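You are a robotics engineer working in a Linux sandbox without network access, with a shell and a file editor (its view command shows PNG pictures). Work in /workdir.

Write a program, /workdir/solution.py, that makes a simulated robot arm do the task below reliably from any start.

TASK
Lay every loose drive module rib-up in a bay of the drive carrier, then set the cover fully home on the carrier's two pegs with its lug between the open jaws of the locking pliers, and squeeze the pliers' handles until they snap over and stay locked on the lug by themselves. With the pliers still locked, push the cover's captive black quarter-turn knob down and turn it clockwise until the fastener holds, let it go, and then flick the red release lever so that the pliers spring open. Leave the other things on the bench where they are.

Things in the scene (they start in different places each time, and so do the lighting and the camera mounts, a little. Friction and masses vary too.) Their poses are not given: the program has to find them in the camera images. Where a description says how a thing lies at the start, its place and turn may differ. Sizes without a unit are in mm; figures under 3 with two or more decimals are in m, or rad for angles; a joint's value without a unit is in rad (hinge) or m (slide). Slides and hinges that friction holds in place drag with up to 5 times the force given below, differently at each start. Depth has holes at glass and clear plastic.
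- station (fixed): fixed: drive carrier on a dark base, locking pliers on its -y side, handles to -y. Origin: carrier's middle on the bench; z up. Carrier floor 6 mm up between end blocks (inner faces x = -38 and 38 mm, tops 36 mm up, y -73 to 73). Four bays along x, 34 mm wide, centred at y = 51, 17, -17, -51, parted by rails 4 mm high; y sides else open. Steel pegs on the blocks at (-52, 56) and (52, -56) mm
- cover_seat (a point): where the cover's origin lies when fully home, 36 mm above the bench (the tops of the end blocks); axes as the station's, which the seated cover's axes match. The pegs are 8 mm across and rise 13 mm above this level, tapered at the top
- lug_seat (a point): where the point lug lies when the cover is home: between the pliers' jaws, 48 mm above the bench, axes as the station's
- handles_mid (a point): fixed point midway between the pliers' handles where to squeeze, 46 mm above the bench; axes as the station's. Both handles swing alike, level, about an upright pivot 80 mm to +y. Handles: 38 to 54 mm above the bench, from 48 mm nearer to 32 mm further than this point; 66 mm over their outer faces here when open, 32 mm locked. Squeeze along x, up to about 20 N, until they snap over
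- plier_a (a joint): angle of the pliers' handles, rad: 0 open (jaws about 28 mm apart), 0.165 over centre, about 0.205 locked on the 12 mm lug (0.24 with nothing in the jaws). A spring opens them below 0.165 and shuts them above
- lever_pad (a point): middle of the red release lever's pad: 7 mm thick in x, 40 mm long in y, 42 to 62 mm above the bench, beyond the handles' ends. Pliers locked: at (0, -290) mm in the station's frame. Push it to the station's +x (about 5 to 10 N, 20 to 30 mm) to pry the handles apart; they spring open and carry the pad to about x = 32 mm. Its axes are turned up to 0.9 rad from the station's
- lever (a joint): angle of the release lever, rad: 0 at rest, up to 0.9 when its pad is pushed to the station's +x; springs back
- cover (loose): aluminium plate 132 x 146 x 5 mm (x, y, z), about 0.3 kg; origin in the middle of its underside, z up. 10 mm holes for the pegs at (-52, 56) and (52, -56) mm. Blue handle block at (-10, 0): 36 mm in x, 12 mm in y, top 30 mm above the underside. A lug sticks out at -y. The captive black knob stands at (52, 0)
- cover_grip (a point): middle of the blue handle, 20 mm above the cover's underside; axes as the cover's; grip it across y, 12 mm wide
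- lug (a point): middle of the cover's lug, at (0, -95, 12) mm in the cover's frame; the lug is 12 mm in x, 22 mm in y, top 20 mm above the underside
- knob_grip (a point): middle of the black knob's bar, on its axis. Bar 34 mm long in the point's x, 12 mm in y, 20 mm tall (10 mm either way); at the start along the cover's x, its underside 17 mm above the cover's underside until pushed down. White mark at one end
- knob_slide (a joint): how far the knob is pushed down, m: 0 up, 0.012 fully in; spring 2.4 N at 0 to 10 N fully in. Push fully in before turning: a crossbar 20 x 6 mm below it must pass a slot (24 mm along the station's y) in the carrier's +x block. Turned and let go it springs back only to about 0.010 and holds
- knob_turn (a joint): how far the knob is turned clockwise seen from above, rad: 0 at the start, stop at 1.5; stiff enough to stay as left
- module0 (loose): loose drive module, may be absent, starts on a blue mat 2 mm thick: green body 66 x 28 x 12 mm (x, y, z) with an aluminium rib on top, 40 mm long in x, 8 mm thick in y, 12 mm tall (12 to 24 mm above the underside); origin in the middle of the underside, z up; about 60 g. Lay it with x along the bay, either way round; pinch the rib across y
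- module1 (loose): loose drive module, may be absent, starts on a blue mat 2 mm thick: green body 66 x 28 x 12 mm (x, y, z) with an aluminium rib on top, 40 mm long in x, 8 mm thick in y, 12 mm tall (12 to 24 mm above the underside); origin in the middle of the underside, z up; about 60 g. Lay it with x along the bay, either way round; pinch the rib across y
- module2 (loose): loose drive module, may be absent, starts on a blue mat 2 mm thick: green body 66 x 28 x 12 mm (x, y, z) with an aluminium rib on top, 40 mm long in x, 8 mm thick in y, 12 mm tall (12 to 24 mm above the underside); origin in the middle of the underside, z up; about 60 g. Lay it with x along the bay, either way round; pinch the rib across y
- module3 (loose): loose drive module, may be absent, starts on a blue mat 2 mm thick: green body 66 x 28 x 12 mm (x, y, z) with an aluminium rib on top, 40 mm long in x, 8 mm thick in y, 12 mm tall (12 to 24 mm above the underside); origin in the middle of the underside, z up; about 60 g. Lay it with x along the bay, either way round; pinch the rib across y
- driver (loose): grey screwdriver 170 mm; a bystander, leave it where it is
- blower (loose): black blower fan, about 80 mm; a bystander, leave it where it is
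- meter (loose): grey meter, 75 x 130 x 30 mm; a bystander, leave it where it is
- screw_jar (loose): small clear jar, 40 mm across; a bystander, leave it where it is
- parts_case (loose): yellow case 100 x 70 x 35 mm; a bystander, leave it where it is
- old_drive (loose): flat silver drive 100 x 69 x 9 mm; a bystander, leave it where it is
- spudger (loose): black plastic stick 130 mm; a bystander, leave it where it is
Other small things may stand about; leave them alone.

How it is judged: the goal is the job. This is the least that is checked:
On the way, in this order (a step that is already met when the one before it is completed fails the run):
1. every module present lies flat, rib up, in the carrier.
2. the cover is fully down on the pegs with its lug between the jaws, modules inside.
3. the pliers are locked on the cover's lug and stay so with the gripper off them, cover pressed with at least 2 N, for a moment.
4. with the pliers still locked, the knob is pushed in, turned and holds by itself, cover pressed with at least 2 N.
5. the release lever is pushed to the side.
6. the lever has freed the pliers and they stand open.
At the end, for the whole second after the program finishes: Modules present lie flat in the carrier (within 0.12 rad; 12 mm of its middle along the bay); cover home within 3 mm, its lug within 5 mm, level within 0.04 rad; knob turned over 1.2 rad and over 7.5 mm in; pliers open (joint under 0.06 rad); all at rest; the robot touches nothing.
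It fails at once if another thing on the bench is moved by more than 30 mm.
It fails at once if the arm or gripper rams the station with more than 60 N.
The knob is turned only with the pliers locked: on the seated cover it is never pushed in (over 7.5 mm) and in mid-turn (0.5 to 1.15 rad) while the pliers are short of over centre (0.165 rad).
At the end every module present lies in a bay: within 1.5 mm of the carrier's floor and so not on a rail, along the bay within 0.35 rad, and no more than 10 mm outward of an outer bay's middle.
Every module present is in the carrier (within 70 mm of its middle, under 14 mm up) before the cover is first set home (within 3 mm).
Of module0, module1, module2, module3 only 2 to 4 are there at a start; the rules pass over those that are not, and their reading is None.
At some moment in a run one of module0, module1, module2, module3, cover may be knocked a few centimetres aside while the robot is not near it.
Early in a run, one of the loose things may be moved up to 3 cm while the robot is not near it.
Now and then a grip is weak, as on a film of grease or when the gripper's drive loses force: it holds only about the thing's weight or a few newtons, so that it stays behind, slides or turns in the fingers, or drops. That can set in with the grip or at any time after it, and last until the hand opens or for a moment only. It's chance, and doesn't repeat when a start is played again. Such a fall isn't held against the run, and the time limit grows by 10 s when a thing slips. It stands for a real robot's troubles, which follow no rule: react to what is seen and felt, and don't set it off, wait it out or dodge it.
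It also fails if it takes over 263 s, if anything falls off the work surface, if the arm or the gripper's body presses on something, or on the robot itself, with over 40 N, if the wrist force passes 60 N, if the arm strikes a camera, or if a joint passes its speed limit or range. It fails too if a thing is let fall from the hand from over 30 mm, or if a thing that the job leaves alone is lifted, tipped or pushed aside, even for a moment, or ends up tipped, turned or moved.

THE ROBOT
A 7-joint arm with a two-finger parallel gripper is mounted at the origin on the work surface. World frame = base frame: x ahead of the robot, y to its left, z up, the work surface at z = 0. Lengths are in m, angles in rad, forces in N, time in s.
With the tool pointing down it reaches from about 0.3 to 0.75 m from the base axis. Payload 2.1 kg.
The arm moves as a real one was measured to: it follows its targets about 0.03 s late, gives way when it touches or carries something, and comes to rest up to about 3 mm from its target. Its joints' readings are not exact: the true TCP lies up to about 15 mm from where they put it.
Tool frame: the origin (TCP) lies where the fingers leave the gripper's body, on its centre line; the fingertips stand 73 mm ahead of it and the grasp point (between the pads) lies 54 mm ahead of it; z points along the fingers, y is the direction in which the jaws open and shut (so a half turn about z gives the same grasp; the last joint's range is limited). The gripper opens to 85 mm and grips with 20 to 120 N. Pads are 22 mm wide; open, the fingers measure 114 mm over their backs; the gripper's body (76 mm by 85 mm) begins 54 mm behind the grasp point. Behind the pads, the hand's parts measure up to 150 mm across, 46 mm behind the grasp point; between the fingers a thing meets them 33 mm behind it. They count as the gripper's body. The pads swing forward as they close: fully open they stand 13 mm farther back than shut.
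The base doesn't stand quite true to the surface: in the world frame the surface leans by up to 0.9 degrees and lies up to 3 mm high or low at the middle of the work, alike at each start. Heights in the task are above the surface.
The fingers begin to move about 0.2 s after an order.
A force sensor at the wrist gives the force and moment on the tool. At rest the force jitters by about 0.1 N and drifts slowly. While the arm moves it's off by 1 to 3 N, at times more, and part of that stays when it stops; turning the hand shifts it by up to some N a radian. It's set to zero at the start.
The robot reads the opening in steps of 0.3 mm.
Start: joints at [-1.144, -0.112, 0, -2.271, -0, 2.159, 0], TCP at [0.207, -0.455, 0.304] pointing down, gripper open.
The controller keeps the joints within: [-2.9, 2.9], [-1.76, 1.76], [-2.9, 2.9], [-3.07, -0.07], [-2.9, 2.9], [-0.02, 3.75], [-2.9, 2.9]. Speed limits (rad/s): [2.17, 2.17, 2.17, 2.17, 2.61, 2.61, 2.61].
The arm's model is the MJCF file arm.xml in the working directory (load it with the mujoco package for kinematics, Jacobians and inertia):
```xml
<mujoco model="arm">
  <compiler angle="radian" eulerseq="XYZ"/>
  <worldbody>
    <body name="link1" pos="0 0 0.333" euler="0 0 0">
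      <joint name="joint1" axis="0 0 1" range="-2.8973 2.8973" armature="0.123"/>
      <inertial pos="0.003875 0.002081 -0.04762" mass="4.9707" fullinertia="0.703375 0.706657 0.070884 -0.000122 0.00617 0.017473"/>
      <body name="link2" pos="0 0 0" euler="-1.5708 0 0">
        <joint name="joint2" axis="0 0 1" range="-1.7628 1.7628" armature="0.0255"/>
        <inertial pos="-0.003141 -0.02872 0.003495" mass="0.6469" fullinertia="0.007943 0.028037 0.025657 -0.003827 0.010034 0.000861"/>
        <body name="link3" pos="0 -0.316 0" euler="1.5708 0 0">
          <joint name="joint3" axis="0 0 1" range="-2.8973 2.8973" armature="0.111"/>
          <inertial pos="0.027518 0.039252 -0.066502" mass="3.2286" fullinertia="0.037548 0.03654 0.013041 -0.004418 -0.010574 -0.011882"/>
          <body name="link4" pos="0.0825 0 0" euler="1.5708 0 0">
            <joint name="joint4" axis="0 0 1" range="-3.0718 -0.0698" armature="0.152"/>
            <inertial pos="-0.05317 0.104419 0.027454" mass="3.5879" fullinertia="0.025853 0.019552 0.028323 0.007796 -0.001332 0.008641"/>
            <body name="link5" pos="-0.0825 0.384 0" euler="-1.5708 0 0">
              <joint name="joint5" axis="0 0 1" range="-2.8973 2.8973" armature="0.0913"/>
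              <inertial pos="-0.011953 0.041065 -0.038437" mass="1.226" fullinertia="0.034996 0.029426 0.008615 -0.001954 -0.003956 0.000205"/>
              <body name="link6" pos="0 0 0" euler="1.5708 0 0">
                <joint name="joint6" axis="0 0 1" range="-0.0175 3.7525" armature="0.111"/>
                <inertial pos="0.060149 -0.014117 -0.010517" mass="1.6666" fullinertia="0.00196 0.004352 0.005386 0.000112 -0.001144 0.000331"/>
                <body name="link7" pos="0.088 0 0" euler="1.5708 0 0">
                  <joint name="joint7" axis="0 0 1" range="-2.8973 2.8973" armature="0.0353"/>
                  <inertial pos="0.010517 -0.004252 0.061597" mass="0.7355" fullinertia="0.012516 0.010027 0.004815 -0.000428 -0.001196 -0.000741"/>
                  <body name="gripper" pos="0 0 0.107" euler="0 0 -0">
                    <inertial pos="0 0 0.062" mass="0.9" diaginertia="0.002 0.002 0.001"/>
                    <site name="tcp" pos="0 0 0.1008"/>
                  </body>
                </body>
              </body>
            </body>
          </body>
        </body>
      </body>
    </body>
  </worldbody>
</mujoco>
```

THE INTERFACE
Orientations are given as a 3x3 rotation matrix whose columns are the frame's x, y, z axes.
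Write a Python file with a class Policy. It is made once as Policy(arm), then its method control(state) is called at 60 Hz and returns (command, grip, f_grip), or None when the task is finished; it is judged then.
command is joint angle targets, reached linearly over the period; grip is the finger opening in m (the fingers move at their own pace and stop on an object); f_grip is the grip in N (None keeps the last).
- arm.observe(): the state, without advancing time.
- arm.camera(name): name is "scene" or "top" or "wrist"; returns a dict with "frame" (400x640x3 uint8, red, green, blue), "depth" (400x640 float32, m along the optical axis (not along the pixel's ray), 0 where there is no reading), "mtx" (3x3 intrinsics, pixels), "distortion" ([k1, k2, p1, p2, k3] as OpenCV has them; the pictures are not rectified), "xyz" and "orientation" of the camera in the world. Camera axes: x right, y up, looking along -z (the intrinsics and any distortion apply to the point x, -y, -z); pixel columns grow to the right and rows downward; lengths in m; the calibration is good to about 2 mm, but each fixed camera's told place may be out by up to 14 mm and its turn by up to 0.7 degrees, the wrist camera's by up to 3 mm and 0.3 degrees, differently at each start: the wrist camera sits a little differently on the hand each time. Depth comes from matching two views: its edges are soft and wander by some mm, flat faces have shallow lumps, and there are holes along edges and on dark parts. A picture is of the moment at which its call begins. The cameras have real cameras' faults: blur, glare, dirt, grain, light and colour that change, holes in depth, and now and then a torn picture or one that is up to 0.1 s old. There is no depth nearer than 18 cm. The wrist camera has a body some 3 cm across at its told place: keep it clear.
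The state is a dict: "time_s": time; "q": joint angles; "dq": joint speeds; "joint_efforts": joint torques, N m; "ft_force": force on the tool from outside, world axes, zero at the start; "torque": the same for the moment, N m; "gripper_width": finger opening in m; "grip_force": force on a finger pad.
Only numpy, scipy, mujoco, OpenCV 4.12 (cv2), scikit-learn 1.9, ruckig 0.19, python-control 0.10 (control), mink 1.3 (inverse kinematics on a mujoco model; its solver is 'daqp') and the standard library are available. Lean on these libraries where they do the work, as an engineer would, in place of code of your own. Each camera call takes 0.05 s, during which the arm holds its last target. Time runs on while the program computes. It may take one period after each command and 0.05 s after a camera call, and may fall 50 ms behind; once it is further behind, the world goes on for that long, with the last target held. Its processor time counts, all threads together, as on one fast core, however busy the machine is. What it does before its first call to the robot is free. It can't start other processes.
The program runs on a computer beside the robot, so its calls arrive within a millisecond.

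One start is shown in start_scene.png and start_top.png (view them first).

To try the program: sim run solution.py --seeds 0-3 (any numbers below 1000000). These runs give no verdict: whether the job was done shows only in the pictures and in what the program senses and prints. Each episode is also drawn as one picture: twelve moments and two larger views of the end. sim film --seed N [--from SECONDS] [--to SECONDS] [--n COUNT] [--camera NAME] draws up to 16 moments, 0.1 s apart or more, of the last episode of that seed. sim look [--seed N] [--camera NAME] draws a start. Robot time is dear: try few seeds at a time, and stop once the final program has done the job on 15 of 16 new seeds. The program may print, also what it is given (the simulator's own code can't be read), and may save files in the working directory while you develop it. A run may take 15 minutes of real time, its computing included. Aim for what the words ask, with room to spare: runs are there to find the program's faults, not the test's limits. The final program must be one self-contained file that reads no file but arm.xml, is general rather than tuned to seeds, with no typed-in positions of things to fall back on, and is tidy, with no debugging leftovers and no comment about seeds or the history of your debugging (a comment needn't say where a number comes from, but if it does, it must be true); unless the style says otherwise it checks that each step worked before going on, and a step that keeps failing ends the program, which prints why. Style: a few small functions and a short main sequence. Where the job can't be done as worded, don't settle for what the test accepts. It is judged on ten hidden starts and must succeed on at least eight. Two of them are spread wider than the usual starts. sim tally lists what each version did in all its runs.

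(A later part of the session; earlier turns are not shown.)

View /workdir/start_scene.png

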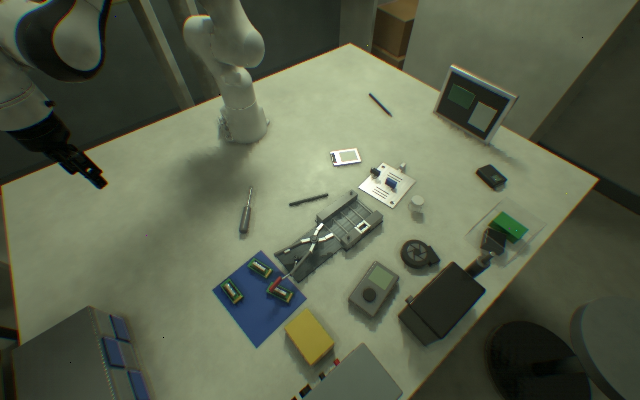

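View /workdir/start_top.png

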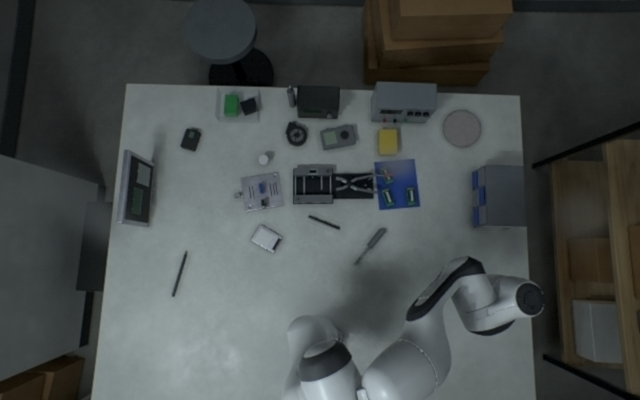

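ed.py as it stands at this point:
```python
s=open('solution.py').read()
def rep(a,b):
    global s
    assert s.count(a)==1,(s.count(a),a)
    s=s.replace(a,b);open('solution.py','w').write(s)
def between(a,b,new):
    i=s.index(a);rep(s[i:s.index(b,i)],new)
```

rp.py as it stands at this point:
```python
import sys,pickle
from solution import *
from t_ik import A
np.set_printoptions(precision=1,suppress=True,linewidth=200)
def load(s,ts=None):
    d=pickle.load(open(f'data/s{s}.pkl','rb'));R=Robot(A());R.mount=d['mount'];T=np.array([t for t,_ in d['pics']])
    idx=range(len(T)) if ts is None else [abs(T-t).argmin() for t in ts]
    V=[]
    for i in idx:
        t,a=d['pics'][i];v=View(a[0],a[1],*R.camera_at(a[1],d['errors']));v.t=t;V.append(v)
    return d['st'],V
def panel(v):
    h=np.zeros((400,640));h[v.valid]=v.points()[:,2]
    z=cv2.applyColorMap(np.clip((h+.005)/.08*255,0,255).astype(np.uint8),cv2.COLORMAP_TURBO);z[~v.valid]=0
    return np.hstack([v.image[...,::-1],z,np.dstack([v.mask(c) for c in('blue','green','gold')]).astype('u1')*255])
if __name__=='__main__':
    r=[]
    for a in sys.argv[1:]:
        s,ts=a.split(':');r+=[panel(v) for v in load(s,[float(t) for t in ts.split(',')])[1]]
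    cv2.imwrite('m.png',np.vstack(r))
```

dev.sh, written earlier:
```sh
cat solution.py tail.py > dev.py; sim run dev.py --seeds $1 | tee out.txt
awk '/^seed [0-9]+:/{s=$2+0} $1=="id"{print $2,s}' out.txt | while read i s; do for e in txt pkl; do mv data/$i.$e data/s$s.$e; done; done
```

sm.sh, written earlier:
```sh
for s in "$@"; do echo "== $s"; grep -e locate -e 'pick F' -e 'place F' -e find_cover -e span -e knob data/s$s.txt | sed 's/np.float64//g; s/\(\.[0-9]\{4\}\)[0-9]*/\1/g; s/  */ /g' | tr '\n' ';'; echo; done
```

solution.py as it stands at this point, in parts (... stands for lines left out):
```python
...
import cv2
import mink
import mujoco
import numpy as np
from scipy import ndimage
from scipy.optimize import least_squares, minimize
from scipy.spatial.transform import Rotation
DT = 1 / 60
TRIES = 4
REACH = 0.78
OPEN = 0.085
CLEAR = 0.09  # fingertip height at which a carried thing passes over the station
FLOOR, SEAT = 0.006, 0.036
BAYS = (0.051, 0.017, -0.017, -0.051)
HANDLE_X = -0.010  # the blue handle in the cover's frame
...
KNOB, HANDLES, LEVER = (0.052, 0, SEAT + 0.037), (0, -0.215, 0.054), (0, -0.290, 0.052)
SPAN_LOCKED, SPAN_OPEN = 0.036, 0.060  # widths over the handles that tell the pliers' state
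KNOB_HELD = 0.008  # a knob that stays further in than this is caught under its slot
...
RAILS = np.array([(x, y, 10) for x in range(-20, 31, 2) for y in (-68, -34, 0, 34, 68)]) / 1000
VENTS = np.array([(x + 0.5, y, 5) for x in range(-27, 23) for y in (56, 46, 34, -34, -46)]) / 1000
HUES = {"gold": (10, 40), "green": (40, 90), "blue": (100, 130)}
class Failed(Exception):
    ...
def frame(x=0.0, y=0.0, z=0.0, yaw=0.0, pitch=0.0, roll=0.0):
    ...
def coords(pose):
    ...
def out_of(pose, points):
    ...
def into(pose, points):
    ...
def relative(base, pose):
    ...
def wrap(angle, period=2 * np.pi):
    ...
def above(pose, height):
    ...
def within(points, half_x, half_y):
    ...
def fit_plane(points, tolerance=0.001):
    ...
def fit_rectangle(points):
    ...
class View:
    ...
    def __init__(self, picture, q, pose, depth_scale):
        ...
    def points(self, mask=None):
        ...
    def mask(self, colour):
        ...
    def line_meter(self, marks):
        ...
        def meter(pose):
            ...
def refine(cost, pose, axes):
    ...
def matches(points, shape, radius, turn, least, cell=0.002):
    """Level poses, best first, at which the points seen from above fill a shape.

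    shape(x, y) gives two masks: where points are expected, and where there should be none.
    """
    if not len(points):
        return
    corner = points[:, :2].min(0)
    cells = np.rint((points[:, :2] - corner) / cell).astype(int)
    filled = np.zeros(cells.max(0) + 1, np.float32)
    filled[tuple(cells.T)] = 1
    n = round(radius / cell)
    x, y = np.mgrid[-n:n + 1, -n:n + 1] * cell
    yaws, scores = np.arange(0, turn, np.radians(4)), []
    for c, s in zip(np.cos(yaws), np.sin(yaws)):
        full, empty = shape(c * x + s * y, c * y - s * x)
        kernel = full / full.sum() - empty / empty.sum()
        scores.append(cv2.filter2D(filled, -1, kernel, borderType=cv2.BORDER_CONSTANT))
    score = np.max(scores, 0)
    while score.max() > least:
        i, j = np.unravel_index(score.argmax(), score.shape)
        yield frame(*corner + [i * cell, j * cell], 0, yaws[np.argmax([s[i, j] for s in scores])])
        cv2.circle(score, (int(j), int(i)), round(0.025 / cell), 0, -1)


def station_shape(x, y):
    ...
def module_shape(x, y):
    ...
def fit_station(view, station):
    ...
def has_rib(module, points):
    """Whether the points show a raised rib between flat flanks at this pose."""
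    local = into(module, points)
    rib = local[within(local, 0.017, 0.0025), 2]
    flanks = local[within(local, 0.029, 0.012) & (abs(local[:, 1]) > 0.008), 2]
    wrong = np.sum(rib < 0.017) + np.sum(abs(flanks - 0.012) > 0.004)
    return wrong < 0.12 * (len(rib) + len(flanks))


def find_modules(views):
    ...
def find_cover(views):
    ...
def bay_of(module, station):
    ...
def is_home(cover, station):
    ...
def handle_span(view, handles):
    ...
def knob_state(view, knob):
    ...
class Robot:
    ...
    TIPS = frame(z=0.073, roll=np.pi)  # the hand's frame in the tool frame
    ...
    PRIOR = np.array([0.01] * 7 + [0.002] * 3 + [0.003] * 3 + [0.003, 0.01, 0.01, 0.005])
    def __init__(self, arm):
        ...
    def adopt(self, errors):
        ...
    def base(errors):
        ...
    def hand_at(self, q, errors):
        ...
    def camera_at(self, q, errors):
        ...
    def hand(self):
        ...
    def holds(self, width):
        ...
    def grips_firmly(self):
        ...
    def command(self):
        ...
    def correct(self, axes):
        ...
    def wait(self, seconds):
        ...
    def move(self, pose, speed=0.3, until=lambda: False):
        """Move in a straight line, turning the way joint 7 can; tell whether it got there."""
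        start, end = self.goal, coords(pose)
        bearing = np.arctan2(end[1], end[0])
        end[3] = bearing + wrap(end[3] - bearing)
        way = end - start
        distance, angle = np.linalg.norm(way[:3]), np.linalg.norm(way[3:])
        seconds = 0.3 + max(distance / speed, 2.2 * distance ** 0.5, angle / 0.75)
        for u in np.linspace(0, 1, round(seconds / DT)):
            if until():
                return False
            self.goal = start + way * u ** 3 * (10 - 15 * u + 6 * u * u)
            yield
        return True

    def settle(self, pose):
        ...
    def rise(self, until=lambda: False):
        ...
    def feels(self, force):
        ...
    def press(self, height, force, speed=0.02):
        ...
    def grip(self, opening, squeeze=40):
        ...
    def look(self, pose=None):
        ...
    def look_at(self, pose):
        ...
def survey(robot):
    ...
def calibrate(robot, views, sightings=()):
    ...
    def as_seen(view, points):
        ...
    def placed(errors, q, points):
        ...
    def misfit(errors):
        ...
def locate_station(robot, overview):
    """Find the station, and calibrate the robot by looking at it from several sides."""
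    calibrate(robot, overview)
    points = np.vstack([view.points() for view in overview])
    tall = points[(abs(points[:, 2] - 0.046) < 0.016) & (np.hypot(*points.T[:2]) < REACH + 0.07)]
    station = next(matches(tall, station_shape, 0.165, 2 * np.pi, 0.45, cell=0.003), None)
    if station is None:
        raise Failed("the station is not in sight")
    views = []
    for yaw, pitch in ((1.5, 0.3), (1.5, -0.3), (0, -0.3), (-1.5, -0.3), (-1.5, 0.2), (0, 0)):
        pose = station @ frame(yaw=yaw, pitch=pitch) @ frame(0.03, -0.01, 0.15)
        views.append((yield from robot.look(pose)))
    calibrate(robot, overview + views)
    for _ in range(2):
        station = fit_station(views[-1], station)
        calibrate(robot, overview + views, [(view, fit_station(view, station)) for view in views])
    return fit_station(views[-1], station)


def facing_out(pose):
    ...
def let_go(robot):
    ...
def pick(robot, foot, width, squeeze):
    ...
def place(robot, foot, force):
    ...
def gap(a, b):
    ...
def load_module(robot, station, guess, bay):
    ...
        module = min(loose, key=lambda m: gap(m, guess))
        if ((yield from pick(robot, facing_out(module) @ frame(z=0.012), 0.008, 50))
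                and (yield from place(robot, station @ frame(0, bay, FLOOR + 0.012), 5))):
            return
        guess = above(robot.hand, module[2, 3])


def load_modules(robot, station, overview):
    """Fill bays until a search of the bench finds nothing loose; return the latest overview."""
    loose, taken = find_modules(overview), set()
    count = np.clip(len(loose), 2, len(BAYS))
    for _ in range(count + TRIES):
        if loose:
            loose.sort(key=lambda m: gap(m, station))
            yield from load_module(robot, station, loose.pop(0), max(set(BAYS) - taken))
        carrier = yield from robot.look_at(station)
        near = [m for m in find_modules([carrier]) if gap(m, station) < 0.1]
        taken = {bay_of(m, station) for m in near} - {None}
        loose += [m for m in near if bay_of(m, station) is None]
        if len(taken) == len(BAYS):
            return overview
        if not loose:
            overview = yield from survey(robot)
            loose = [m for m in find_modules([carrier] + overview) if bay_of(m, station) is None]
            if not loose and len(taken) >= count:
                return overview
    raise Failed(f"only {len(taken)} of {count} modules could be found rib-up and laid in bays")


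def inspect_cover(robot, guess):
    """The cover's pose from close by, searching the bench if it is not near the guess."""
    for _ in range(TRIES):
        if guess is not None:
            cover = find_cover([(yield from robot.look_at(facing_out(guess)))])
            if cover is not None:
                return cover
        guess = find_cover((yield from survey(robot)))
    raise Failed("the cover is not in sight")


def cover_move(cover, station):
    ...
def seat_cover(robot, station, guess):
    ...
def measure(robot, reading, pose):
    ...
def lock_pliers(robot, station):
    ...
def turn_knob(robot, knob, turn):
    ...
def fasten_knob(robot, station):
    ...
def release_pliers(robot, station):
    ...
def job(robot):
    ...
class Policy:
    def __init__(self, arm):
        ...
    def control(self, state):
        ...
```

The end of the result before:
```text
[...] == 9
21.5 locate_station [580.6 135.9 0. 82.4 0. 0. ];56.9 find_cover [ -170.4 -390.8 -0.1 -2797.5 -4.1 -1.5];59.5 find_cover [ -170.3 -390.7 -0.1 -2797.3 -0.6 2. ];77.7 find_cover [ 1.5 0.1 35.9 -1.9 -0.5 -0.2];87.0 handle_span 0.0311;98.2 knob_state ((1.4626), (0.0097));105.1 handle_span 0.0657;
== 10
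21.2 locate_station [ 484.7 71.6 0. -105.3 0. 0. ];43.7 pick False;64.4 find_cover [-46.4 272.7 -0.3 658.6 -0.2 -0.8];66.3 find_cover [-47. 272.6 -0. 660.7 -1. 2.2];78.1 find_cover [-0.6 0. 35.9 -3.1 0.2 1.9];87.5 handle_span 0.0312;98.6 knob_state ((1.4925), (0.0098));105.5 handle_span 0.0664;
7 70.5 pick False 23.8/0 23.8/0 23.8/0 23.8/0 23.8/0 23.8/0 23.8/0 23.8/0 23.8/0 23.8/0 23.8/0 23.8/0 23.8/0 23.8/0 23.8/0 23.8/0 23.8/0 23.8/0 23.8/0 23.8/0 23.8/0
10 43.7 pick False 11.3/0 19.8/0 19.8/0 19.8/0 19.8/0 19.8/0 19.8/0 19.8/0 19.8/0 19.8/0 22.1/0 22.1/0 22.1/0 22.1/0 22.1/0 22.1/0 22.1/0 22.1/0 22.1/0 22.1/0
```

```bash
cd /workdir; cat > inject.py <<'E'

# ---- fault injection (test only)
_place=place;N={'m':0,'c':0}
def place(robot,foot,force):
    k='c' if force>8 else 'm';N[k]+=1
    rng=np.random.default_rng(int(G['id'],16)+N[k])
    if k=='c' and N[k]==2 or k=='m' and N[k]==2: foot=foot@frame(0.003,0.006)
    drop=rng.uniform(.1,.33) if k=='m' and N[k]==1 else rng.uniform(.1,.2) if k=='c' and N[k]==1 else 0
    g=_place(robot,foot,force)
    while True:
        if gap(robot.hand,foot)<drop:
            drop=0;say('DROP',np.linalg.inv(G['st'])@robot.hand);robot.opening=.02;t=12
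        elif robot.opening==.02:
            t-=1
            if t==0:robot.opening=0
        try:next(g)
        except StopIteration as e:return e.value
        yield
E
sed 's/tail.py > dev.py/tail.py inject.py > faults.py/; s/run dev.py/run faults.py/' dev.sh > flt.sh; bash flt.sh 11-14 | grep -v -e printed -e ' id '; bash sm.sh 11 12 13 14; grep -h -A9 DROP data/s1[1-4].txt | grep -v -e ' grip'
```

```text
seed 11: ran (164.5 s, 1.5 s of it while the program computed)
  peaks (forces smoothed over 0.04 s; joint_speed as a share of its limit): {'wrist_N': 19.5, 'joint_speed': 0.66}
    Done: every step was checked.
seed 12: stopped at 132.64 s: the program stopped with an error, or used up its computing time (132.64 s, 1.32 s of it while the program computed)
  peaks (forces smoothed over 0.04 s; joint_speed as a share of its limit): {'wrist_N': 5.09, 'joint_speed': 0.84}
    Traceback (most recent call last):
      File "/workdir/faults.py", line 728, in control
        if r is None:pickle.dump(dict(log=np.array(G['log']),pics=G['pics'],st=G.get('st'),errors=R.errors,mount=R.mount),open(f"data/{G['id']}.pkl",'wb'))
                     ~~~~~~~~~~~^^^^^^^^^^^^^^^^^^^^^^^^^^^^^^^^^^^^^^^^^^^^^^^^^^^^^^^^^^^^^^^^^^^^^^^^^^^^^^^^^^^^^^^^^^^^^^^^^^^^^^^^^^^^^^^^^^^^^^^^^^^
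    OSError: [Errno 27] File too large
    Stopped: only 1 of 4 modules could be found rib-up and laid in bays.
seed 13: stopped at 119.14 s: the program stopped with an error, or used up its computing time (119.14 s, 1.52 s of it while the program computed)
  peaks (forces smoothed over 0.04 s; joint_speed as a share of its limit): {'wrist_N': 4.9, 'joint_speed': 0.67}
    Traceback (most recent call last):
      File "/workdir/faults.py", line 728, in control
        if r is None:pickle.dump(dict(log=np.array(G['log']),pics=G['pics'],st=G.get('st'),errors=R.errors,mount=R.mount),open(f"data/{G['id']}.pkl",'wb'))
                     ~~~~~~~~~~~^^^^^^^^^^^^^^^^^^^^^^^^^^^^^^^^^^^^^^^^^^^^^^^^^^^^^^^^^^^^^^^^^^^^^^^^^^^^^^^^^^^^^^^^^^^^^^^^^^^^^^^^^^^^^^^^^^^^^^^^^^^
    OSError: [Errno 27] File too large
    Stopped: only 0 of 4 modules could be found rib-up and laid in bays.
seed 14: ran (154.33 s, 1.43 s of it while the program computed)
  peaks (forces smoothed over 0.04 s; joint_speed as a share of its limit): {'wrist_N': 18.74, 'joint_speed': 0.66}
    Done: every step was checked.
seed 11 drawn, picture: /workdir/pics/film_17_11.png
seed 12 drawn, picture: /workdir/pics/film_17_12.png
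seed 13 drawn, picture: /workdir/pics/film_17_13.png
seed 14 drawn, picture: /workdir/pics/film_17_14.png
4 run
== 11
21.2 locate_station [ 492.1 33.4 0. -141.8 0. 0. ];28.8 pick False;35.0 place False;79.6 pick False;106.0 find_cover [ -12.4 -481.2 0.1 322. -1.8 1.1];108.5 find_cover [ -12.8 -480.8 0.2 324.1 -1.9 -2.2];115.0 place False;116.1 find_cover [ -5.8 -22. 45.9 31.6 -1.6 -138.6];125.4 find_cover [ 2.2 6.1 48.1 -5. 98. -91.5];135.8 find_cover [ 0.4 0. 35.8 0.3 -1.6 0.8];145.1 handle_span 0.0306;156.2 knob_state ((1.4795), (0.0098));163.2 handle_span 0.0653;
== 12
21.3 locate_station [459.4 242. 0. -97.4 0. 0. ];30.6 place False;40.8 pick False;
== 13
21.5 locate_station [450.6 137.9 0. 15.2 0. 0. ];30.9 place False;
== 14
21.6 locate_station [590.5 31.5 0. 104.7 0. 0. ];29.2 place False;95.4 find_cover [-119. -351.7 -0.1 -202.2 1.7 -0.7];97.6 find_cover [-119. -351.7 -0.1 -200.5 0.6 -0.1];103.6 place False;104.8 find_cover [ -18.5 -28.2 46.4 72.4 -1.2 -144.6];115.0 find_cover [ 3.6 6.2 48. -0.6 99. -90.8];125.5 find_cover [-0. 0. 35.9 -1.2 -0.8 0.7];134.9 handle_span 0.0308;146.0 knob_state ((1.4837), (0.0098));153.0 handle_span 0.0666;
34.4 DROP [-89.7 127.   90.9 441.7  -3.5  -3.8]
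35.0 place False
36.1 find_modules 
        [-114.5  213.3    2.1  691.9   -5.6    0.8]
        [ -8.1 158.7   2.  190.4 -10.3   6. ]
        [-86.5 132.2   1.9 272.1  -1.3   3.2]
        [ 25.4 251.    1.9 561.7  37.2  20.8]
39.2 press [-86.4 132.1  17.8 272.1  -0.8   3. ] gz 15.9 F[0.9 0.5 0.3] Tz -0.01 w 22.1
40.7 pick True
--
114.4 DROP [ -12.9 -144.4   88.9  103.4    3.5    2.1]
115.0 place False
116.1 find_cover [  -5.8  -22.    45.9   31.6   -1.6 -138.6]
119.0 press [ -15.8  -21.6   54.6   31.6   -1.  -138.6] gz 52.9 F[0.1 0.3 0.5] Tz -0.01 w 26.0
120.3 pick True
122.7 press [-7.   6.  64.3  0.   0.8 -0.7] gz 62.0 F[-2.4 -0.4 10. ] Tz 0.02 w 9.3
124.3 place True
125.4 find_cover [  2.2   6.1  48.1  -5.   98.  -91.5]
--
30.1 DROP [  63.9 -222.    90.2  -51.     2.5   -3. ]
30.6 place False
31.7 find_modules 
32.6 find_modules 
35.1 find_modules 
        [ 217.7 -502.4    2.1  669.2   -8.3   -0.5]
        [ 197.8 -583.7    2.2 2920.7    5.9   15.3]
38.4 press [ 217.6 -502.5   17.6  669.2   -6.9    1.2] gz 16.1 F[0.2 0.5 0.2] Tz -0.01 w 22.1
39.1 press [ 218.7 -502.8   16.6  669.2   -8.4   -0.8] gz 16.1 F[ 0.1 -0.2 -0.3] Tz -0.01 w 7.6
--
30.3 DROP [ -11.8 -112.7   90.7  -35.7   -2.5    0.6]
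30.9 place False
32.0 find_modules 
33.1 find_modules 
35.5 find_modules 
        [  57.  -517.6    2.1 2911.6    7.3   -0.2]
        [  39.6 -596.7    2.1  145.8   -3.9   -3.5]
38.5 press [  56.9 -517.7   17.8 -230.    -5.8    0.7] gz 16.1 F[ 0.4 -0.9  0.2] Tz 0.03 w 22.1
40.0 pick True
--
28.7 DROP [-44.8 262.7  90.7  -1.9  -0.6   6.1]
29.2 place False
30.3 find_modules 
        [-40.  242.3   2.1  24.7  -4.   -2.2]
        [ -48.   335.5    2.  2733.9    4.3   -2.6]
33.4 press [-40.  242.3  17.8  24.7  -3.6  -2.3] gz 16.1 F[-0.2  0.1 -0.3] Tz -0.00 w 22.1
34.9 pick True
38.9 press [ 3.1 57.  24.4  0.   1.1 -0.4] gz 22.7 F[-2.1 -0.8  6.5] Tz 0.04 w 6.2
--
103.1 DROP [ -65.9 -167.5   88.3  -87.1    4.7    2.5]
103.6 place False
104.8 find_cover [ -18.5  -28.2   46.4   72.4   -1.2 -144.6]
107.6 press [ -28.6  -28.3   54.9   72.4   -1.  -144.1] gz 53.3 F[ 0.4 -0.2 -0.3] Tz 0.00 w 26.0
109.0 pick True
112.1 press [-6.1  5.9 56.2  0.   0.1 -0.7] gz 49.0 F[-2.3 -0.4  9.1] Tz -0.00 w 9.9
113.8 place True
115.0 find_cover [  3.6   6.2  48.   -0.6  99.  -90.8]
```

View /workdir/pics/film_17_12.png

View /workdir/pics/film_17_13.png

```bash
cd /workdir; sed -n '/^38/,/^8[0-9]/p' data/s12.txt; echo; sed -n '/^38/,/^7[0-9]/p' data/s13.txt; ls -la data/s12.pkl
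```

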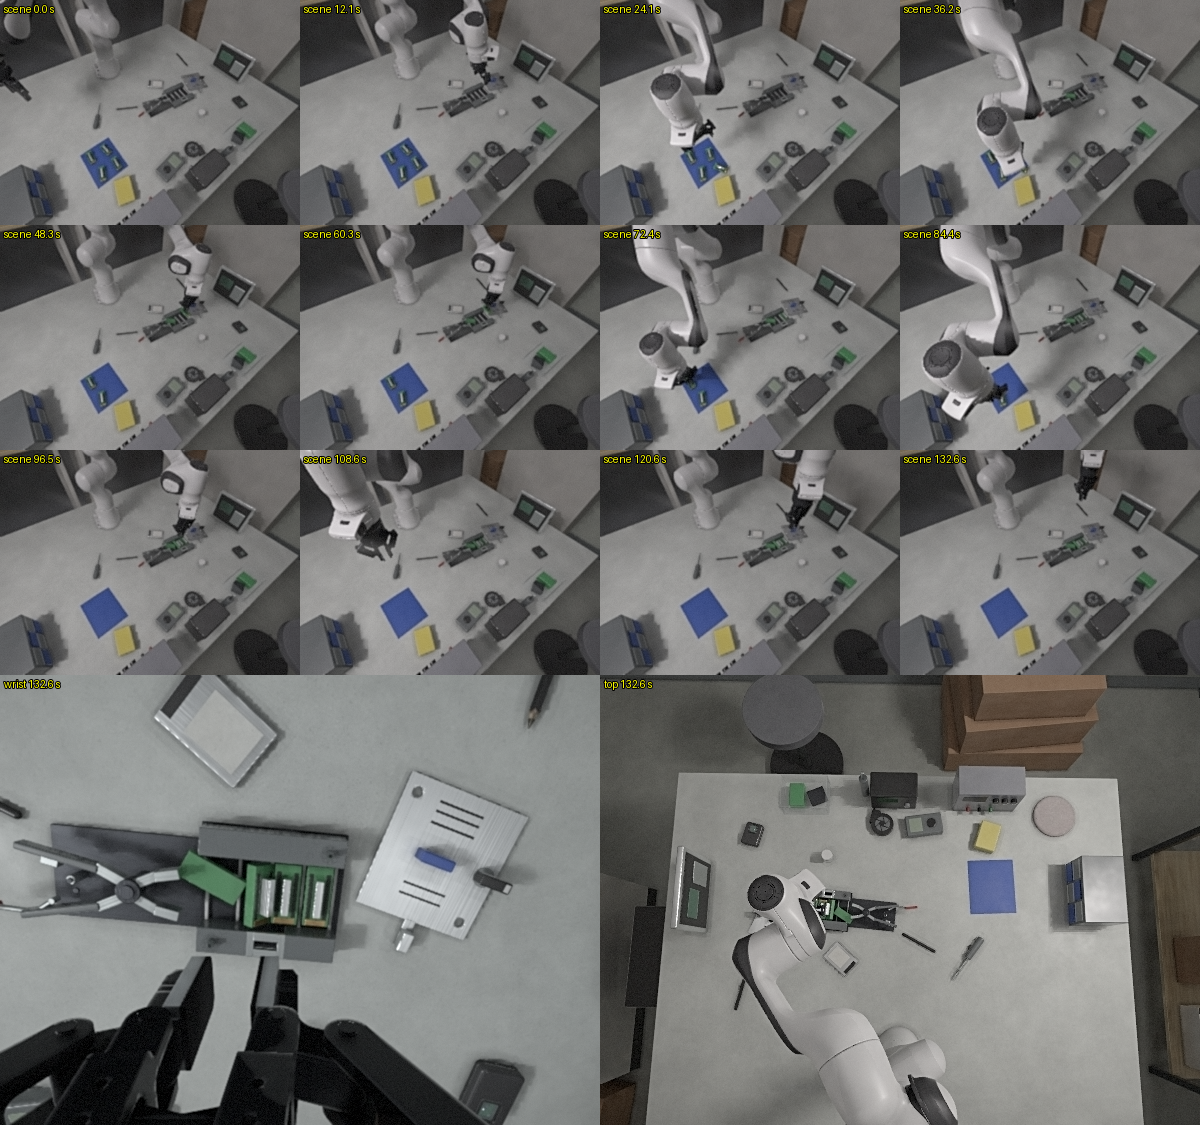

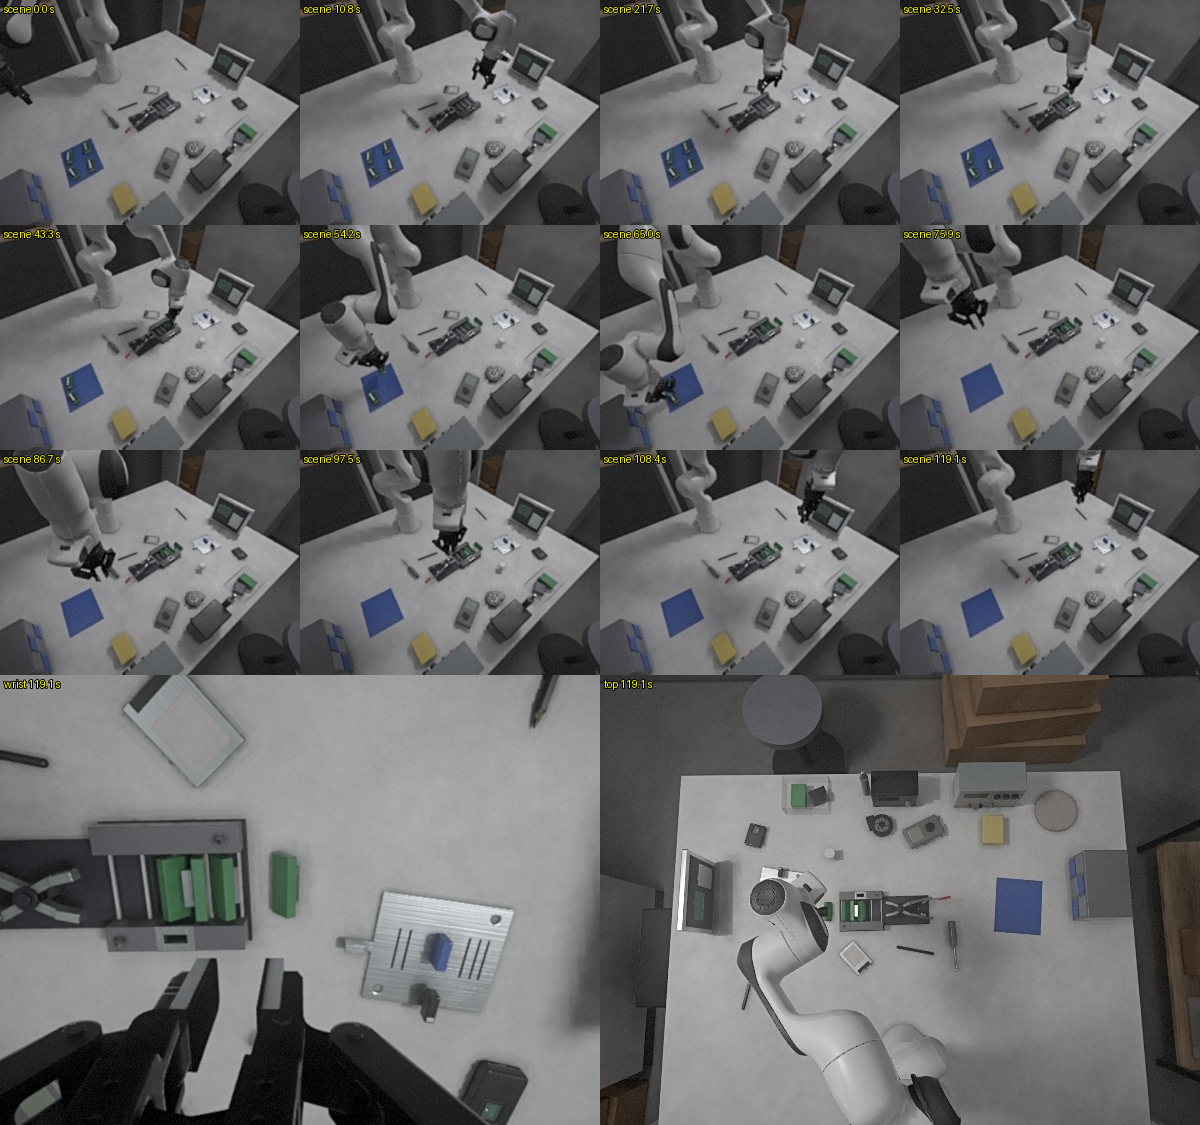

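```text
38.4 press [ 217.6 -502.5   17.6  669.2   -6.9    1.2] gz 16.1 F[0.2 0.5 0.2] Tz -0.01 w 22.1
39.1 grip [ 218.7 -502.8   16.6  669.2   -8.4   -0.8] gz 16.1 F[ 0.1 -0.2 -0.3] Tz -0.01 w 7.6
39.1 press [ 218.7 -502.8   16.6  669.2   -8.4   -0.8] gz 16.1 F[ 0.1 -0.2 -0.3] Tz -0.01 w 7.6
39.9 grip [ 218.7 -502.8   16.6  669.2   -8.4   -0.8] gz 16.6 F[ 0.1 -0.1  0.2] Tz -0.01 w 19.5
40.8 pick False
41.9 find_modules 
        [ 218.  -503.     2.2  676.5   -6.2   -3.1]
        [ 197.2 -584.5    2.2 2919.2    7.2    5.3]
44.9 press [ 217.9 -503.1   17.7  676.4   -5.9   -2.8] gz 16.2 F[0.1 0.  0. ] Tz 0.00 w 22.1
45.5 grip [ 219.  -503.5   16.8  676.4   -7.4   -4.8] gz 16.2 F[ 0.1 -0.2  0.7] Tz -0.00 w 6.2
46.4 pick True
51.5 press [ 3.1 57.1 24.3  0.   0.7 -2. ] gz 22.3 F[-2.1 -2.   7. ] Tz -0.00 w 6.2
52.3 grip [ 3.8 57.7 24.7  0.  -0.8 -0.9] gz 24.3 F[-0.1 -0.1  0.1] Tz 0.01 w 18.1
53.2 place True
54.4 find_modules 
        [    5.2    58.4     8.5 -3141.2     6.6  -177.5]
55.6 find_modules 
        [   4.2   58.6    8.6 3140.3    4.4 -167. ]
58.5 press [  4.1  56.7  23.8  -1.2  -3.  166. ] gz 22.4 F[-0.4 -0.2  0.3] Tz 0.00 w 22.1
59.1 grip [  5.   57.2  22.6  -1.3  -4.8 166.9] gz 22.4 F[-0.1 -0.1 -0. ] Tz 0.00 w 6.2
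60.0 pick True
63.5 press [ 0.1 51.  20.   0.4  0.5 -0.8] gz 18.3 F[-4.6 -3.  15.4] Tz 0.02 w 6.2
64.3 grip [ 0.9 51.6 20.3  0.4 -1.   0.3] gz 20.0 F[ 0.  -0.2  0.3] Tz -0.00 w 18.1
65.2 place True
66.3 find_modules 
        [  -0.4   50.9    6.  3132.6    4.4   -4. ]
69.0 find_modules 
        [  98.4 -606.4    2.2  109.4   -7.2   -3. ]
72.0 press [  98.4 -606.4   17.6  109.4   -6.5   -2.7] gz 16.2 F[ 0.  -0.4  0.4] Tz 0.00 w 22.1
72.6 grip [  99.4 -606.9   16.6  109.4   -8.4   -4. ] gz 16.2 F[-0.2 -0.2  0.4] Tz 0.01 w 6.2
73.5 pick True
78.9 press [ 0.1 17.  20.2  0.1  1.8 -1.5] gz 18.3 F[-4.4 -2.3 14.3] Tz -0.00 w 6.2
79.7 grip [ 0.9 17.7 20.6  0.  -0.1 -0.3] gz 20.2 F[-0.1 -0.2 -0. ] Tz 0.01 w 18.1
80.6 place True

38.5 press [  56.9 -517.7   17.8 -230.    -5.8    0.7] gz 16.1 F[ 0.4 -0.9  0.2] Tz 0.03 w 22.1
39.0 grip [  57.9 -518.3   16.7 -230.    -8.    -0. ] gz 16.1 F[ 0.3 -0.4  0.5] Tz 0.02 w 6.2
40.0 pick True
43.6 press [ 2.8 56.9 51.2  0.2 -0.7  0.7] gz 47.7 F[0.7 0.1 4.5] Tz 0.02 w 6.2
44.5 grip [ 3.2 57.2 51.7  0.1 -1.7  1.1] gz 51.2 F[ 0.5 -0.6  0.1] Tz 0.02 w 18.1
45.3 place True
46.5 find_modules 
49.1 find_modules 
        [ -31.9 -522.6    2.1 2762.7    6.1    2. ]
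        [  39.5 -596.6    2.3  169.2   -5.9   -8.2]
52.2 press [ -32.  -522.6   17.5 -378.9   -5.5   -1.5] gz 16.1 F[ 0.  -0.3  0.1] Tz 0.01 w 22.1
52.9 grip [ -31.1 -523.3   16.4 -378.7   -7.5   -2.3] gz 16.1 F[ 0.2 -0.4  0.3] Tz 0.01 w 6.2
53.8 pick True
57.5 press [-0.5 50.6 48.9  0.   0.4 -0.3] gz 47.0 F[-2.  -0.7  9.9] Tz 0.02 w 6.2
58.3 grip [ 0.3 51.1 49.3  0.1 -1.7  0.6] gz 48.9 F[ 0.6 -0.7  0. ] Tz 0.03 w 18.1
59.1 place True
60.3 find_modules 
62.9 find_modules 
        [  39.4 -596.8    2.3  154.8   -4.6    4.1]
65.9 press [  39.4 -596.9   17.6  154.8   -4.1    4.7] gz 16.3 F[ 0.  -1.   0.4] Tz 0.03 w 22.1
66.5 grip [  40.3 -597.7   16.6  154.8   -5.8    2.9] gz 16.3 F[ 0.5 -0.6  0.4] Tz 0.02 w 6.2
67.4 pick True
71.4 press [-1.  50.4 49.1  0.1  2.2 -1.6] gz 47.0 F[-2.1 -1.4  7.3] Tz 0.02 w 6.2
-rw-r--r-- 1 agent agent 67108864 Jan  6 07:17 data/s12.pkl
```

```bash
cd /workdir; rm data/s12.pkl data/s13.pkl; python - <<'E'
from ed import *
between("def load_modules","def inspect_cover",'''def count_modules(modules):
    """How many there are, not counting twice one that was knocked aside between pictures."""
    count = sum(all(gap(m, n) > 0.045 for n in modules[:i]) for i, m in enumerate(modules))
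    return np.clip(count, 2, len(BAYS))


def load_modules(robot, station, overview):
    """Fill bays until a search of the bench finds nothing loose; return the latest overview."""
    loose, taken = find_modules(overview), set()
    count = count_modules(loose)
    for _ in range(count + TRIES):
        if len(taken) + len(loose) >= count:
            loose.sort(key=lambda m: gap(m, station))
            yield from load_module(robot, station, loose.pop(0), max(set(BAYS) - taken))
        carrier = yield from robot.look_at(station)
        near = [m for m in find_modules([carrier]) if gap(m, station) < 0.1]
        taken = {bay_of(m, station) for m in near} - {None}
        loose += [m for m in near if bay_of(m, station) is None]
        if len(taken) == len(BAYS):
            return overview
        if not loose or len(taken) + len(loose) < count:
            overview = yield from survey(robot)
            loose = [m for m in find_modules([carrier] + overview) if bay_of(m, station) is None]
            if not loose and len(taken) >= count:
                return overview
    raise Failed(f"only {len(taken)} of {count} modules could be found rib-up and laid in bays")


''')
rep('''        station = fit_station(views[-1], station)
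        calibrate(robot, overview + views, [(view, fit_station(view, station)) for view in views])
    return fit_station(views[-1], station)
''','''        calibrate(robot, overview + views, [(view, fit_station(view, station)) for view in views])
        shifts = [relative(station, fit_station(view, station)) for view in views]
        station = station @ frame(*np.median(shifts, 0))
    return station
''')
rep('''        distance, angle = np.linalg.norm(way[:3]), np.linalg.norm(way[3:])
''','''        twist = way[3] - bearing + np.arctan2(start[1], start[0])
        distance, angle = np.linalg.norm(way[:3]), max(np.linalg.norm(way[3:]), abs(twist))
''')
E
sed -i "s/pics=G\['pics'\]/pics=G['pics'][:10]+G['pics'][10:][-23:]/" tail.py
cat > t_margin.py <<'E'
from rp import *
import solution,inspect
src=inspect.getsource(matches).replace("        yield frame","        SC.append(score.max())\n        yield frame");solution.SC=SC=[];exec(src,solution.__dict__)
src=inspect.getsource(has_rib).replace("    return wrong","    RB.append((SC[-1],wrong/max(1,len(rib)+len(flanks))))\n    return wrong");solution.RB=RB=[];exec(src,solution.__dict__)
ims=[]
for s in sys.argv[1:]:
    st,V=load(s);SC.clear();RB.clear()
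    P=np.vstack([v.points() for v in V[:4]]);T=P[(abs(P[:,2]-.046)<.016)&(np.hypot(*P.T[:2])<.85)]
    M=list(solution.matches(T,station_shape,.165,2*np.pi,.15,.003))
    print(s,'station %.2f'%SC[0],'other %.2f'%max([c for c,m in zip(SC,M) if gap(m,st)>.06]+[0]),relative(st,M[0])[[0,1,3]]*1e3,'spread',np.ptp([relative(st,fit_station(v,st))[[0,1,3]] for v in V[4:10]],0)*1e3,end=' ')
    print('mods',[len(find_modules([v])) for v in V[:4]],len(find_modules(V[:4])),end=' ');r=np.array(RB);ok=r[:,1]<.12;print('score %.2f wrong %.2f rej %d'%(r[ok,0].min(),r[ok,1].max(),(~ok).sum()),end=' ')
    print('vents',[round(float(v.line_meter(VENTS)(c)),2) for v in V[:4] if (c:=find_cover([v])) is not None])
    ims.append(np.hstack([cv2.resize(v.image[...,::-1],(320,200),interpolation=cv2.INTER_AREA) for v in V[:4]+V[-2:]]))
cv2.imwrite('m.png',np.vstack(ims))
E
python t_margin.py 1 2 3 4 5 6 7 8 9 10 11 14
```

View /workdir/m.png

```text
1 station 0.87 other 0.42 [1.7 0.3 8.6] spread [0.4 0.3 4.4] mods [2, 3, 0, 0] 3 score 0.57 wrong 0.02 rej 0 vents [-0.15, -0.24]
2 station 0.87 other 0.40 [ -0.2   1.4 -14. ] spread [0.5 0.4 4.8] mods [4, 3, 0, 0] 4 score 0.39 wrong 0.07 rej 0 vents [-0.23]
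3 station 0.86 other 0.51 [ -0.4  -0.9 -19.7] spread [0.4 0.3 8. ] mods [1, 3, 0, 0] 3 score 0.73 wrong 0.08 rej 0 vents [-0.24, -0.27]
4 station 0.90 other 0.41 [  0.   -0.  -14.6] spread [0.6 0.4 5.6] mods [3, 2, 0, 0] 3 score 0.79 wrong 0.01 rej 2 vents [-0.23, -0.18]
5 station 0.89 other 0.41 [ 1.9  1.7 -2.3] spread [0.4 0.2 3.9] mods [0, 0, 4, 3] 4 score 0.37 wrong 0.11 rej 1 vents [-0.23, -0.32]
6 station 0.85 other 0.46 [ -0.1   1.6 -30.2] spread [0.5 0.3 5.8] mods [0, 0, 3, 1] 3 score 0.70 wrong 0.03 rej 0 vents [-0.16, -0.26]
7 station 0.89 other 0.42 [-0.7  0.6 12.5] spread [0.4 0.2 3.7] mods [2, 2, 0, 0] 2 score 0.62 wrong 0.03 rej 0 vents [-0.25, -0.09]
8 station 0.87 other 0.42 [ 0.5  1.3 -8. ] spread [0.5 0.3 5.2] mods [0, 0, 0, 3] 3 score 0.78 wrong 0.00 rej 0 vents [-0.25, -0.3]
9 station 0.88 other 0.46 [  0.2   0.3 -12.6] spread [0.4 0.2 5.6] mods [0, 0, 0, 2] 2 score 0.47 wrong 0.05 rej 2 vents [-0.23, -0.27]
10 station 0.86 other 0.41 [ -1.2  -0.4 -34.3] spread [0.4 0.2 5.6] mods [2, 2, 0, 0] 2 score 0.54 wrong 0.01 rej 0 vents [-0.29, -0.3]
11 station 0.87 other 0.40 [1.9 0.5 2.1] spread [0.4 0.3 8.4] mods [0, 0, 2, 4] 4 score 0.66 wrong 0.02 rej 0 vents [-0.27]
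14 station 0.85 other 0.45 [-1.3  0.5 34.9] spread [0.4 0.2 4.9] mods [0, 0, 2, 4] 4 score 0.51 wrong 0.03 rej 2 vents [-0.18, -0.29]
```

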